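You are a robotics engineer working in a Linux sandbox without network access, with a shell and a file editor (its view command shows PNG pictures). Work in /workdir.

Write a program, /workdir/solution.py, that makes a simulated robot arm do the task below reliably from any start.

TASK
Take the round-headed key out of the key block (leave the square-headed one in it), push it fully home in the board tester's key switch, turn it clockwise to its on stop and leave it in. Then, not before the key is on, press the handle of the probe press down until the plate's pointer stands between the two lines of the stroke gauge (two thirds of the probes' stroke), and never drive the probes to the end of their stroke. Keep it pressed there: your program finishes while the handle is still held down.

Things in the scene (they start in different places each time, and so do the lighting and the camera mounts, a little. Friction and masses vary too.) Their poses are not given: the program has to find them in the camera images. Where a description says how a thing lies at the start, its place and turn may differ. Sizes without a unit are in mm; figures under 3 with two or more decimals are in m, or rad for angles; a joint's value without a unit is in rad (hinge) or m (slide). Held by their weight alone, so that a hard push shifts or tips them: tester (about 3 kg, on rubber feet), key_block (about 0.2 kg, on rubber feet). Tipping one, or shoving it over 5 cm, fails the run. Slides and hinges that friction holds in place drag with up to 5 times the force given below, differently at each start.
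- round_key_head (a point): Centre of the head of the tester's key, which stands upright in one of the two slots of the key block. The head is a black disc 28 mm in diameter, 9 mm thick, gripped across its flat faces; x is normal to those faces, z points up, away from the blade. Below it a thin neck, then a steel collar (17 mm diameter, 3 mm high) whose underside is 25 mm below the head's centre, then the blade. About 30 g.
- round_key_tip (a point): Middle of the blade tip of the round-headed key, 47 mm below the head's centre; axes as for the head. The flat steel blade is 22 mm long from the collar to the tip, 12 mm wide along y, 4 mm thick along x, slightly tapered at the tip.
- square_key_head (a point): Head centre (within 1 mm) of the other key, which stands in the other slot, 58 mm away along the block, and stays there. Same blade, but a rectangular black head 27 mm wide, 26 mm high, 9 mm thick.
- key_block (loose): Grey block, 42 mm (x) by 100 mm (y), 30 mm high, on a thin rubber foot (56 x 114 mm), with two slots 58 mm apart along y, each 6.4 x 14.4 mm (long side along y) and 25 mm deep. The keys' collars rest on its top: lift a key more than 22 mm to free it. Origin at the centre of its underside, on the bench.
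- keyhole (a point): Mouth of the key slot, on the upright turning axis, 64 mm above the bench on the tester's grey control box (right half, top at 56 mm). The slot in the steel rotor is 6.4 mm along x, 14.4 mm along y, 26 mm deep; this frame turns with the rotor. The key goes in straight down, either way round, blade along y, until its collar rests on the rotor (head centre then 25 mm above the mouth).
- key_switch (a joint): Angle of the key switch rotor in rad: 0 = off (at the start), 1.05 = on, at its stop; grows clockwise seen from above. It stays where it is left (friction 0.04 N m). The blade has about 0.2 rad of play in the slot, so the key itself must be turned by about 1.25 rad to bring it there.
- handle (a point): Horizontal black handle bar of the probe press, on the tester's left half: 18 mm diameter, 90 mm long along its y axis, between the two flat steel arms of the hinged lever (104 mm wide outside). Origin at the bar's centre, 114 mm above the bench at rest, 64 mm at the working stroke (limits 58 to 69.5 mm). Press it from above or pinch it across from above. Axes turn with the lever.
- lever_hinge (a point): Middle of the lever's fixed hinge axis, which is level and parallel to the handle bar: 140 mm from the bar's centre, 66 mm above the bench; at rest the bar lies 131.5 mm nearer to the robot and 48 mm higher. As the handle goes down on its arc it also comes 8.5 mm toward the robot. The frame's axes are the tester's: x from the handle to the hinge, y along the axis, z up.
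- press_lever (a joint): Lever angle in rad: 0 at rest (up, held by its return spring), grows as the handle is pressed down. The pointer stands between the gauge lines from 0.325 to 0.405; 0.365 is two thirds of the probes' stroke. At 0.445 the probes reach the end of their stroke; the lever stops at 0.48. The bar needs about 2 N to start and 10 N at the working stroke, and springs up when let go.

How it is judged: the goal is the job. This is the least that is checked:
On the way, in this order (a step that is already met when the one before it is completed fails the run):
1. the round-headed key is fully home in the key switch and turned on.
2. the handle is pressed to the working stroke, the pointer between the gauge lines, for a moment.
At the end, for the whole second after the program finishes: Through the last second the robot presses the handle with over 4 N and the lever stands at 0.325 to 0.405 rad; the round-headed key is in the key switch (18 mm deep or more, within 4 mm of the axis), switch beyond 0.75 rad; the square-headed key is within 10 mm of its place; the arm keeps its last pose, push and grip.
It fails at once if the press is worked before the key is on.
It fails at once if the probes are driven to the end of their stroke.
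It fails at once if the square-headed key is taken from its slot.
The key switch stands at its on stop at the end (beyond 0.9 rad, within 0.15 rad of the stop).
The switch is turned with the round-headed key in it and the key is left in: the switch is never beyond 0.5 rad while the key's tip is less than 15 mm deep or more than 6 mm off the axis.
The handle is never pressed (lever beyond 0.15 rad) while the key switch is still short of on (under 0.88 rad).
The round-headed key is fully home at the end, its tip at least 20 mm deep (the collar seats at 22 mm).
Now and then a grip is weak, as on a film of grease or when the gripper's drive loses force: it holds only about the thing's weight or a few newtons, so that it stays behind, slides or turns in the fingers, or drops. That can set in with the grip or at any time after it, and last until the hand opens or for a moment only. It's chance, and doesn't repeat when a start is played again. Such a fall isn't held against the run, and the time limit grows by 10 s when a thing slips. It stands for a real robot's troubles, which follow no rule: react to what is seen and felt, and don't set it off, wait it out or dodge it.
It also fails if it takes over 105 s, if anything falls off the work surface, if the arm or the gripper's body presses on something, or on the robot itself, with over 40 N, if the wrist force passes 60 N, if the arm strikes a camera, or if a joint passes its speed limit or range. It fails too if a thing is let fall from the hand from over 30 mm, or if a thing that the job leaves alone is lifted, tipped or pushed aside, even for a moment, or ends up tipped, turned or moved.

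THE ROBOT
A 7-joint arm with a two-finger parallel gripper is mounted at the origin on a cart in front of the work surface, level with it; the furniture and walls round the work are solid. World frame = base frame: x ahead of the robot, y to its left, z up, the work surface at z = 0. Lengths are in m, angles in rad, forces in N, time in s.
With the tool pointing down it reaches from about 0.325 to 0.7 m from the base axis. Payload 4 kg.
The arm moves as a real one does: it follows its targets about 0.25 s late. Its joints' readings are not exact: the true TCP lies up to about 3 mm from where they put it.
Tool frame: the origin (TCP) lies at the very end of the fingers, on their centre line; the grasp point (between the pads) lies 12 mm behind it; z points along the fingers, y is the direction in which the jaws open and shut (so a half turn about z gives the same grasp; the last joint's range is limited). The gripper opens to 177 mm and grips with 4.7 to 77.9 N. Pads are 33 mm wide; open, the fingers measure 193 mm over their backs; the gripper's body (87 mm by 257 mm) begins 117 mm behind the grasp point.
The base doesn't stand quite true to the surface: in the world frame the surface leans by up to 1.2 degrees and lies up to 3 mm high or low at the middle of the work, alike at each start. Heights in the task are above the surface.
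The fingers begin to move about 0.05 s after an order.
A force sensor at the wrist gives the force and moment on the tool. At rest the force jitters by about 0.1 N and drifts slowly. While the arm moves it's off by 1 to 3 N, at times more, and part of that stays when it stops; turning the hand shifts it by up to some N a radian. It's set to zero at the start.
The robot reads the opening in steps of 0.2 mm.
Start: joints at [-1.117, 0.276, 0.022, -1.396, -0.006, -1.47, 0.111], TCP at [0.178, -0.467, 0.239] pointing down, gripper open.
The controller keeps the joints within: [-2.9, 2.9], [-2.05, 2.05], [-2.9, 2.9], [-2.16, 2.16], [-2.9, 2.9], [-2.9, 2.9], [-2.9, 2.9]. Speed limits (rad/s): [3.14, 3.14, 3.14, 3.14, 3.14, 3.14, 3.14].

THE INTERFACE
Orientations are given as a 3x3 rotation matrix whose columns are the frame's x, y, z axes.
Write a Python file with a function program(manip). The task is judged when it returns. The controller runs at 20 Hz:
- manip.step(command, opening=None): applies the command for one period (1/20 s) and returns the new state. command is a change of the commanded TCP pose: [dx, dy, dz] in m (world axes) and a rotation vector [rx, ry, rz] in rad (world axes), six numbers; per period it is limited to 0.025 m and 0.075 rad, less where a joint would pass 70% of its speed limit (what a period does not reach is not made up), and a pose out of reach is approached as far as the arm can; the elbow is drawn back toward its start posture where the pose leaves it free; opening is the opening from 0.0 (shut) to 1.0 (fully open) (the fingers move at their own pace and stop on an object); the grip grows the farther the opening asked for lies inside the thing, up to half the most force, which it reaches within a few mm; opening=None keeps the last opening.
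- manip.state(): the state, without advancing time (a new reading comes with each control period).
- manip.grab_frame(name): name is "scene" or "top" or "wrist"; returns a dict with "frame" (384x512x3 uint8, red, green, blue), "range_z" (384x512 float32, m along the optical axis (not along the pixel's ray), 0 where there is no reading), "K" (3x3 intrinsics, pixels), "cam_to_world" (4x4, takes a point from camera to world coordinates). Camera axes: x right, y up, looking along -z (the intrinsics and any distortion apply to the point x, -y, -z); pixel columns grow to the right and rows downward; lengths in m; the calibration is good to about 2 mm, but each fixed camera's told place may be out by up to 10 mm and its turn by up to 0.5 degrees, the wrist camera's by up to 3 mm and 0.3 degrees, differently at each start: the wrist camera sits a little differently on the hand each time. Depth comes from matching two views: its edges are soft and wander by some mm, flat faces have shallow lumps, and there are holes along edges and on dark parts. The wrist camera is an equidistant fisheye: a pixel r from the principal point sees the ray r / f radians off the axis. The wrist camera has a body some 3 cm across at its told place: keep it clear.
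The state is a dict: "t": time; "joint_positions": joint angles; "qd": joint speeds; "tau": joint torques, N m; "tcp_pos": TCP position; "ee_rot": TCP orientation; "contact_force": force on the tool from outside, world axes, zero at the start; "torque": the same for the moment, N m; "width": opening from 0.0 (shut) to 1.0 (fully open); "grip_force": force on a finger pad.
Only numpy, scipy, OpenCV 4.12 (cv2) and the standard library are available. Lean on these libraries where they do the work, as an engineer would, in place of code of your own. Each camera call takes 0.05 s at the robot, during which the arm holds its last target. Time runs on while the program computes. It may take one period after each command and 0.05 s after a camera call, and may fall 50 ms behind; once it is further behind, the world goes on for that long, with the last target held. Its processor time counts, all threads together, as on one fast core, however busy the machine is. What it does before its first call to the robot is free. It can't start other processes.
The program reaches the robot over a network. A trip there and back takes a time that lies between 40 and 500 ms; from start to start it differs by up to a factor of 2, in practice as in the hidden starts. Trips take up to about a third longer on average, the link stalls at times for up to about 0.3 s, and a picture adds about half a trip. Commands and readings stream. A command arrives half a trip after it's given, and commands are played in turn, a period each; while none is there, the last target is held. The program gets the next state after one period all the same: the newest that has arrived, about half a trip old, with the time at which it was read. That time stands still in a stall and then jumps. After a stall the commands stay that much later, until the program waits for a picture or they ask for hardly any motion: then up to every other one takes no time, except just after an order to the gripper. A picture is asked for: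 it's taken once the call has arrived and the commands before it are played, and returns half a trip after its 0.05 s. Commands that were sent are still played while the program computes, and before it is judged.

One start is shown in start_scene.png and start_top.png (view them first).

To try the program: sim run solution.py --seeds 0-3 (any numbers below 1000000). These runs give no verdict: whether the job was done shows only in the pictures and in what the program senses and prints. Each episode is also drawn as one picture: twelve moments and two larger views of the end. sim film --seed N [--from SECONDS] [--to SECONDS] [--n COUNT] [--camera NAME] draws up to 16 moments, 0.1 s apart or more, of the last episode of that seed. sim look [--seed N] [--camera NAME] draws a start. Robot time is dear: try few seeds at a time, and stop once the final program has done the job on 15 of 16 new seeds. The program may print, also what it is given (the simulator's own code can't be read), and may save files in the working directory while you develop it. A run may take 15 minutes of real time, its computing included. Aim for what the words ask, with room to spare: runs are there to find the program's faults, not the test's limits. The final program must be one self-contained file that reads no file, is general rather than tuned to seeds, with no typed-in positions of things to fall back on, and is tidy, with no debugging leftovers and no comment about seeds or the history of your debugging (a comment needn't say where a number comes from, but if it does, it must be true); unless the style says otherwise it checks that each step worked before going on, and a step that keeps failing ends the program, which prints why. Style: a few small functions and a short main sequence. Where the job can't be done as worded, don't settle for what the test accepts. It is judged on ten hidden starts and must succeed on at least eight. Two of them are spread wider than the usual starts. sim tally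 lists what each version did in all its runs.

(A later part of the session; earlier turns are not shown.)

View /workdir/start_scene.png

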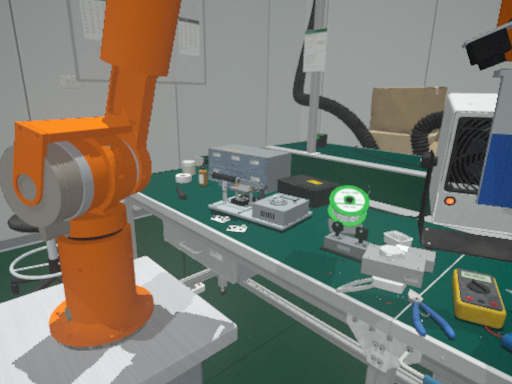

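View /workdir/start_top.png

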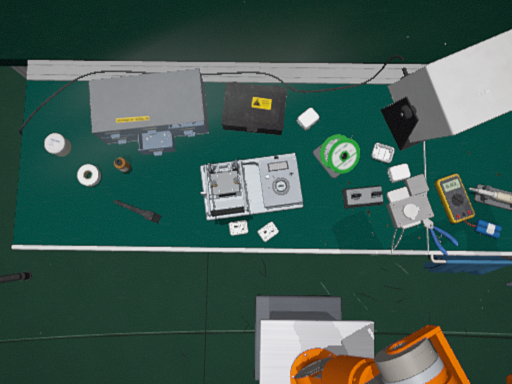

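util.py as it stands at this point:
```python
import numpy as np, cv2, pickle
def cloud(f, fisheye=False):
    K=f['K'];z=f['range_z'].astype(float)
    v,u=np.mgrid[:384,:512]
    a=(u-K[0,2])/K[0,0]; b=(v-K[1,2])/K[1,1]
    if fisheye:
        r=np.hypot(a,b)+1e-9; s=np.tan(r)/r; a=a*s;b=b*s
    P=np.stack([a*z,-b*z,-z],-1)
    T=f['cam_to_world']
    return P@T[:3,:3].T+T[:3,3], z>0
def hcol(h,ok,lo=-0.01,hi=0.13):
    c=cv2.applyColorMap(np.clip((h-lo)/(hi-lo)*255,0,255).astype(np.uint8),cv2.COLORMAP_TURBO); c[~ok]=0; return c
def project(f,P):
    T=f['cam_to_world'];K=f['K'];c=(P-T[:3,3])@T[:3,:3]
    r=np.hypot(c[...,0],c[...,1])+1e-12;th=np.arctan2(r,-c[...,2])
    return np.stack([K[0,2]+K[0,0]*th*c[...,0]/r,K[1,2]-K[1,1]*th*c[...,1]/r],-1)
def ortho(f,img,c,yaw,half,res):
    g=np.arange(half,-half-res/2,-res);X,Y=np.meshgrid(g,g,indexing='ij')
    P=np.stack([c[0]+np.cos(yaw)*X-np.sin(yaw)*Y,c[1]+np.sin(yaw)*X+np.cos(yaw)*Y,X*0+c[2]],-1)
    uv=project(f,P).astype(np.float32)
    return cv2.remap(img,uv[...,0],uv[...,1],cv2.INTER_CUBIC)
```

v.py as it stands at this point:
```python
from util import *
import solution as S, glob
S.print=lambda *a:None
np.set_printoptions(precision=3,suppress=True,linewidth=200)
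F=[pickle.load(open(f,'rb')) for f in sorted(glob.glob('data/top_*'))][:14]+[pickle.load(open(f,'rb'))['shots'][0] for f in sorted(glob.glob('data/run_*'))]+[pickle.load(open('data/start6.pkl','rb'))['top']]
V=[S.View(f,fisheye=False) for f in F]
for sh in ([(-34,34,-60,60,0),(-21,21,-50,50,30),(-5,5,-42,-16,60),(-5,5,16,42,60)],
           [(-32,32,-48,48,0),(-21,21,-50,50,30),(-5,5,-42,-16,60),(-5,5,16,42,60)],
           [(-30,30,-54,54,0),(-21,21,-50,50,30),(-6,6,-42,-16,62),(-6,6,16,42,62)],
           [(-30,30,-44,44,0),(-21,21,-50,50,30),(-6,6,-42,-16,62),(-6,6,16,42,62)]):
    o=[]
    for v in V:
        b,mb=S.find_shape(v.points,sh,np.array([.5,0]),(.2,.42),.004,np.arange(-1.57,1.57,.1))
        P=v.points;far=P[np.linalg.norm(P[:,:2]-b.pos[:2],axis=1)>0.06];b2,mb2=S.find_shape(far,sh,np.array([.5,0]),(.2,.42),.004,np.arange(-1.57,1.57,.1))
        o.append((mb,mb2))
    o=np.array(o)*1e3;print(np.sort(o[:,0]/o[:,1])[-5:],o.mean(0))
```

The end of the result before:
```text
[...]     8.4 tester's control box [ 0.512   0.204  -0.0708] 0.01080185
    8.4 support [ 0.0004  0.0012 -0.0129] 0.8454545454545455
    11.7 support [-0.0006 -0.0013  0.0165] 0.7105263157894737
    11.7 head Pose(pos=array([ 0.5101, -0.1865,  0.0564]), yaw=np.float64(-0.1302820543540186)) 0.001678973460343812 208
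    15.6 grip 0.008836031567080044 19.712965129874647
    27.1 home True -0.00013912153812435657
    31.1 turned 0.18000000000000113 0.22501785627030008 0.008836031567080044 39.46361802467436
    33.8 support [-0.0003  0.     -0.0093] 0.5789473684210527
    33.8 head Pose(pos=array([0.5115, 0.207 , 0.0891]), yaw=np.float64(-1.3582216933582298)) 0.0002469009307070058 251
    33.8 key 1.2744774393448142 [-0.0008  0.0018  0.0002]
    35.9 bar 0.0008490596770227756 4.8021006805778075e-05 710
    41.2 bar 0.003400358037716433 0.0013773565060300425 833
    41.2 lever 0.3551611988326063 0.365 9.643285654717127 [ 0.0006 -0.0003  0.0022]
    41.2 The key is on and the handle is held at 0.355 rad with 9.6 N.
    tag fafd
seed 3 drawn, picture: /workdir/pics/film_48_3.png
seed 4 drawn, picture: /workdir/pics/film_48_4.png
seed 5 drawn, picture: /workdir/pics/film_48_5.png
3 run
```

```bash
cd /workdir; cat > ov.py <<'E'
from util import *
import src as S, sys
S.print=lambda *a:None
np.set_printoptions(precision=2,suppress=True,linewidth=200)
ims=[];orig=S.fit_outline;cur={}
def fo(image,outline,scale,reaches):
    x=orig(image,outline,scale,reaches);cur['p']=outline(x if x is not None else np.zeros(len(scale)))[0];return x
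S.fit_outline=fo
def crop(f,r=32,k=6):
    p=cur['p'];u,v=p.mean(0).astype(int);im=cv2.resize(np.uint8(255*(f['frame'][v-r:v+r,u-r:u+r,::-1]/255)**.6),None,fx=k,fy=k,interpolation=cv2.INTER_CUBIC)
    for q in p:cv2.circle(im,tuple((((q-[u-r,v-r])+.5)*k-.5).round().astype(int)),1,(0,0,255),-1)
    return im
for tag in sys.argv[1:]:
    d=pickle.load(open(f'data/run_{tag}.pkl','rb'));sh=d['shots']
    ov=S.View(sh[0],fisheye=False);t=S.find_in_reach(ov,'t',S.TESTER_SHAPE);m=S.calibrate_mount(sh[1])
    k=S.measure_keyhole(S.View(sh[3],mount_error=m),t);row=[crop(sh[3],64,3)]
    s=sh[4]['s'];y=np.arctan2(s['ee_rot'][1,0],s['ee_rot'][0,0])
    v=S.View(sh[4],mount_error=m);c=S.at_height(s['tcp_pos'],k.pos[2]-.007);top=np.median(v.box(S.Pose(c-[0,0,.025],y),(20,18,8))[:,2]);c[2]+=top
    S.measure_head(v,S.Pose(c,y-1.57));row.append(crop(sh[4]))
    f=sh[-4] if len(sh)>8 and tag!='fafd' else sh[5];s=f['s'];y=np.arctan2(s['ee_rot'][1,0],s['ee_rot'][0,0]);v=S.View(f,mount_error=m)
    S.measure_head(v,S.Pose(k.pos+[0,0,.025],y-1.57));row.append(crop(f))
    k2=S.measure_keyhole(v,t);R1=sh[3]['s']['ee_rot'][:2,:2];R2=s['ee_rot'][:2,:2];print(tag,(k2.pos-k.pos)*1e3,np.linalg.solve(R2-R1,(k2.pos-k.pos)[:2])*1e3)
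    row.append(crop(f,64,3))
    ims.append(np.hstack(row))
    L=d['log'];p=L[14]['tcp_pos'].copy()
    for i,l in enumerate(L):
        if i>14:p=p+l['cmd'][:3]
        if l['op']==0 and l['grip_force']>30 and i%20==0 and l['t']<33:print('  ',round(l['t'],1),(l['tcp_pos']-p)*1e3,l['contact_force'],l['torque'])
cv2.imwrite('pics/a.png',np.vstack(ims))
E
python3 ov.py 7c50 ae1a fafd
```

View /workdir/pics/a.png

```text
7c50 [ 0.26  0.01 -0.04] [ 0.16 -0.13]
ae1a [-0.94  1.03 -0.18] [-1.18  0.03]
   26.7 [ 0.02 -0.16 -1.28] [3.54 0.82 3.14] [ 0.11 -0.04  0.05]
   27.7 [-0.91  0.22 -1.3 ] [2.11 0.54 2.89] [ 0.11 -0.04  0.12]
   28.7 [-1.25  0.77 -1.26] [1.22 0.06 1.12] [0.26 0.04 0.1 ]
   29.7 [-0.92  0.81 -0.76] [ -0.42   3.98 -10.12] [1.24 0.58 0.31]
fafd [ 0.44  2.06 -0.08] [-0.94 -1.51]
   27.6 [ 0.49  0.12 -1.04] [ 0.54 -2.2   9.17] [-0.05 -0.03  0.08]
   28.6 [ 0.75 -0.21 -0.95] [-0.14 -2.94  4.1 ] [-0.17 -0.04  0.25]
   29.6 [ 0.39  0.25 -0.98] [-0.16 -2.37  4.43] [-0.12  0.03  0.28]
   30.6 [ 0.21  0.6  -0.95] [ 1.41 -0.55  2.29] [ 0.11 -0.5   0.28]
   31.6 [-0.14  0.64 -0.72] [ 4.37  0.15 -7.73] [ 0.35 -1.36  0.46]
```

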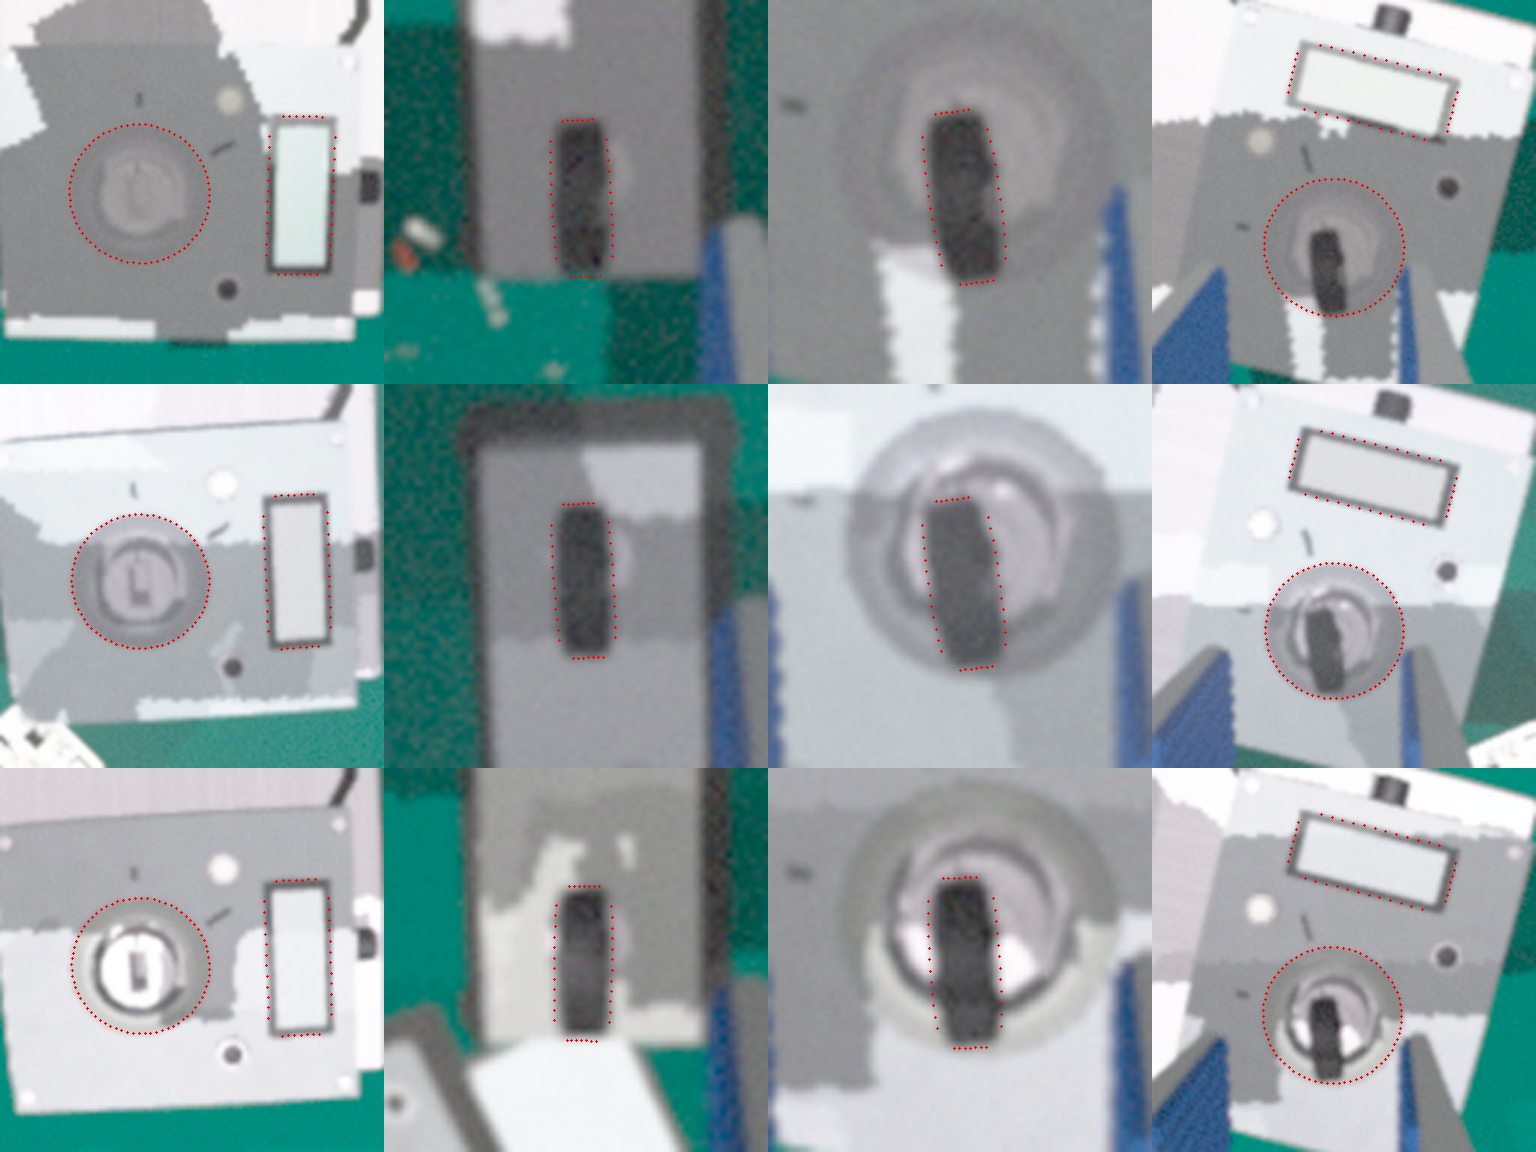

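```bash
cd /workdir; cat > v.py <<'E'
from util import *
import src as S, sys, inspect
S.print=lambda *a:None
np.set_printoptions(precision=2,suppress=True,linewidth=200)
D=[]
for tag in '0a26 815f 7c87 83dd 8a47 b78f 176b 7c50 ae1a fafd'.split():
    sh=pickle.load(open(f'data/run_{tag}.pkl','rb'))['shots']
    t=S.find_in_reach(S.View(sh[0],fisheye=False),'t',S.TESTER_SHAPE)
    a,b={'8a47':(4,5),'7c50':(3,6),'ae1a':(3,5),'fafd':(3,5)}.get(tag,(3,4))
    D.append((sh[1],sh[a],sh[b],t))
code=inspect.getsource(S.calibrate_mount)
for rs in (0.004,0.002,0.001,0.0005,0.0001):
    exec(code.replace('0.002',str(rs)),S.__dict__);E=[]
    for c,a,b,t in D:
        m=S.calibrate_mount(c);k=S.measure_keyhole(S.View(a,mount_error=m),t);k2=S.measure_keyhole(S.View(b,mount_error=m),t)
        E.append(np.linalg.solve(b['s']['ee_rot'][:2,:2]-a['s']['ee_rot'][:2,:2],(k2.pos-k.pos)[:2])*1e3)
    E=np.array(E);print(rs,E.mean(0),E.std(0));print(E.T)
E
python3 v.py
```

```text
0.004 [-0.38 -0.14] [0.9  0.63]
[[ 0.03  0.14  0.28 -0.05  0.24 -1.93  0.52  0.22 -1.78 -1.51]
 [-0.36 -0.25 -0.12  0.16 -0.08  1.06 -0.28 -0.04  0.11 -1.65]]
0.002 [-0.25 -0.17] [0.57 0.56]
[[-0.04  0.09  0.07 -0.05  0.15 -1.19  0.4   0.16 -1.18 -0.94]
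 [-0.32 -0.23 -0.1   0.06 -0.06  0.91 -0.31 -0.13  0.03 -1.51]]
0.001 [-0.02 -0.32] [0.32 0.34]
[[-0.06  0.07  0.   -0.05  0.11  0.44  0.33  0.13 -0.69 -0.44]
 [-0.31 -0.22 -0.15 -0.05  0.01 -0.24 -0.4  -0.32 -0.21 -1.29]]
0.0005 [-0.01 -0.32] [0.31 0.27]
[[-0.07  0.06  0.   -0.04  0.08  0.49  0.31  0.12 -0.68 -0.36]
 [-0.35 -0.12 -0.21 -0.15  0.11 -0.18 -0.47 -0.55 -0.36 -0.9 ]]
0.0001 [-0.02 -0.37] [0.32 0.33]
[[-0.06 -0.07  0.05  0.01  0.04  0.49  0.34  0.12 -0.71 -0.4 ]
 [-0.5   0.21 -0.47 -0.56  0.26 -0.17 -0.73 -0.63 -0.42 -0.65]]
```

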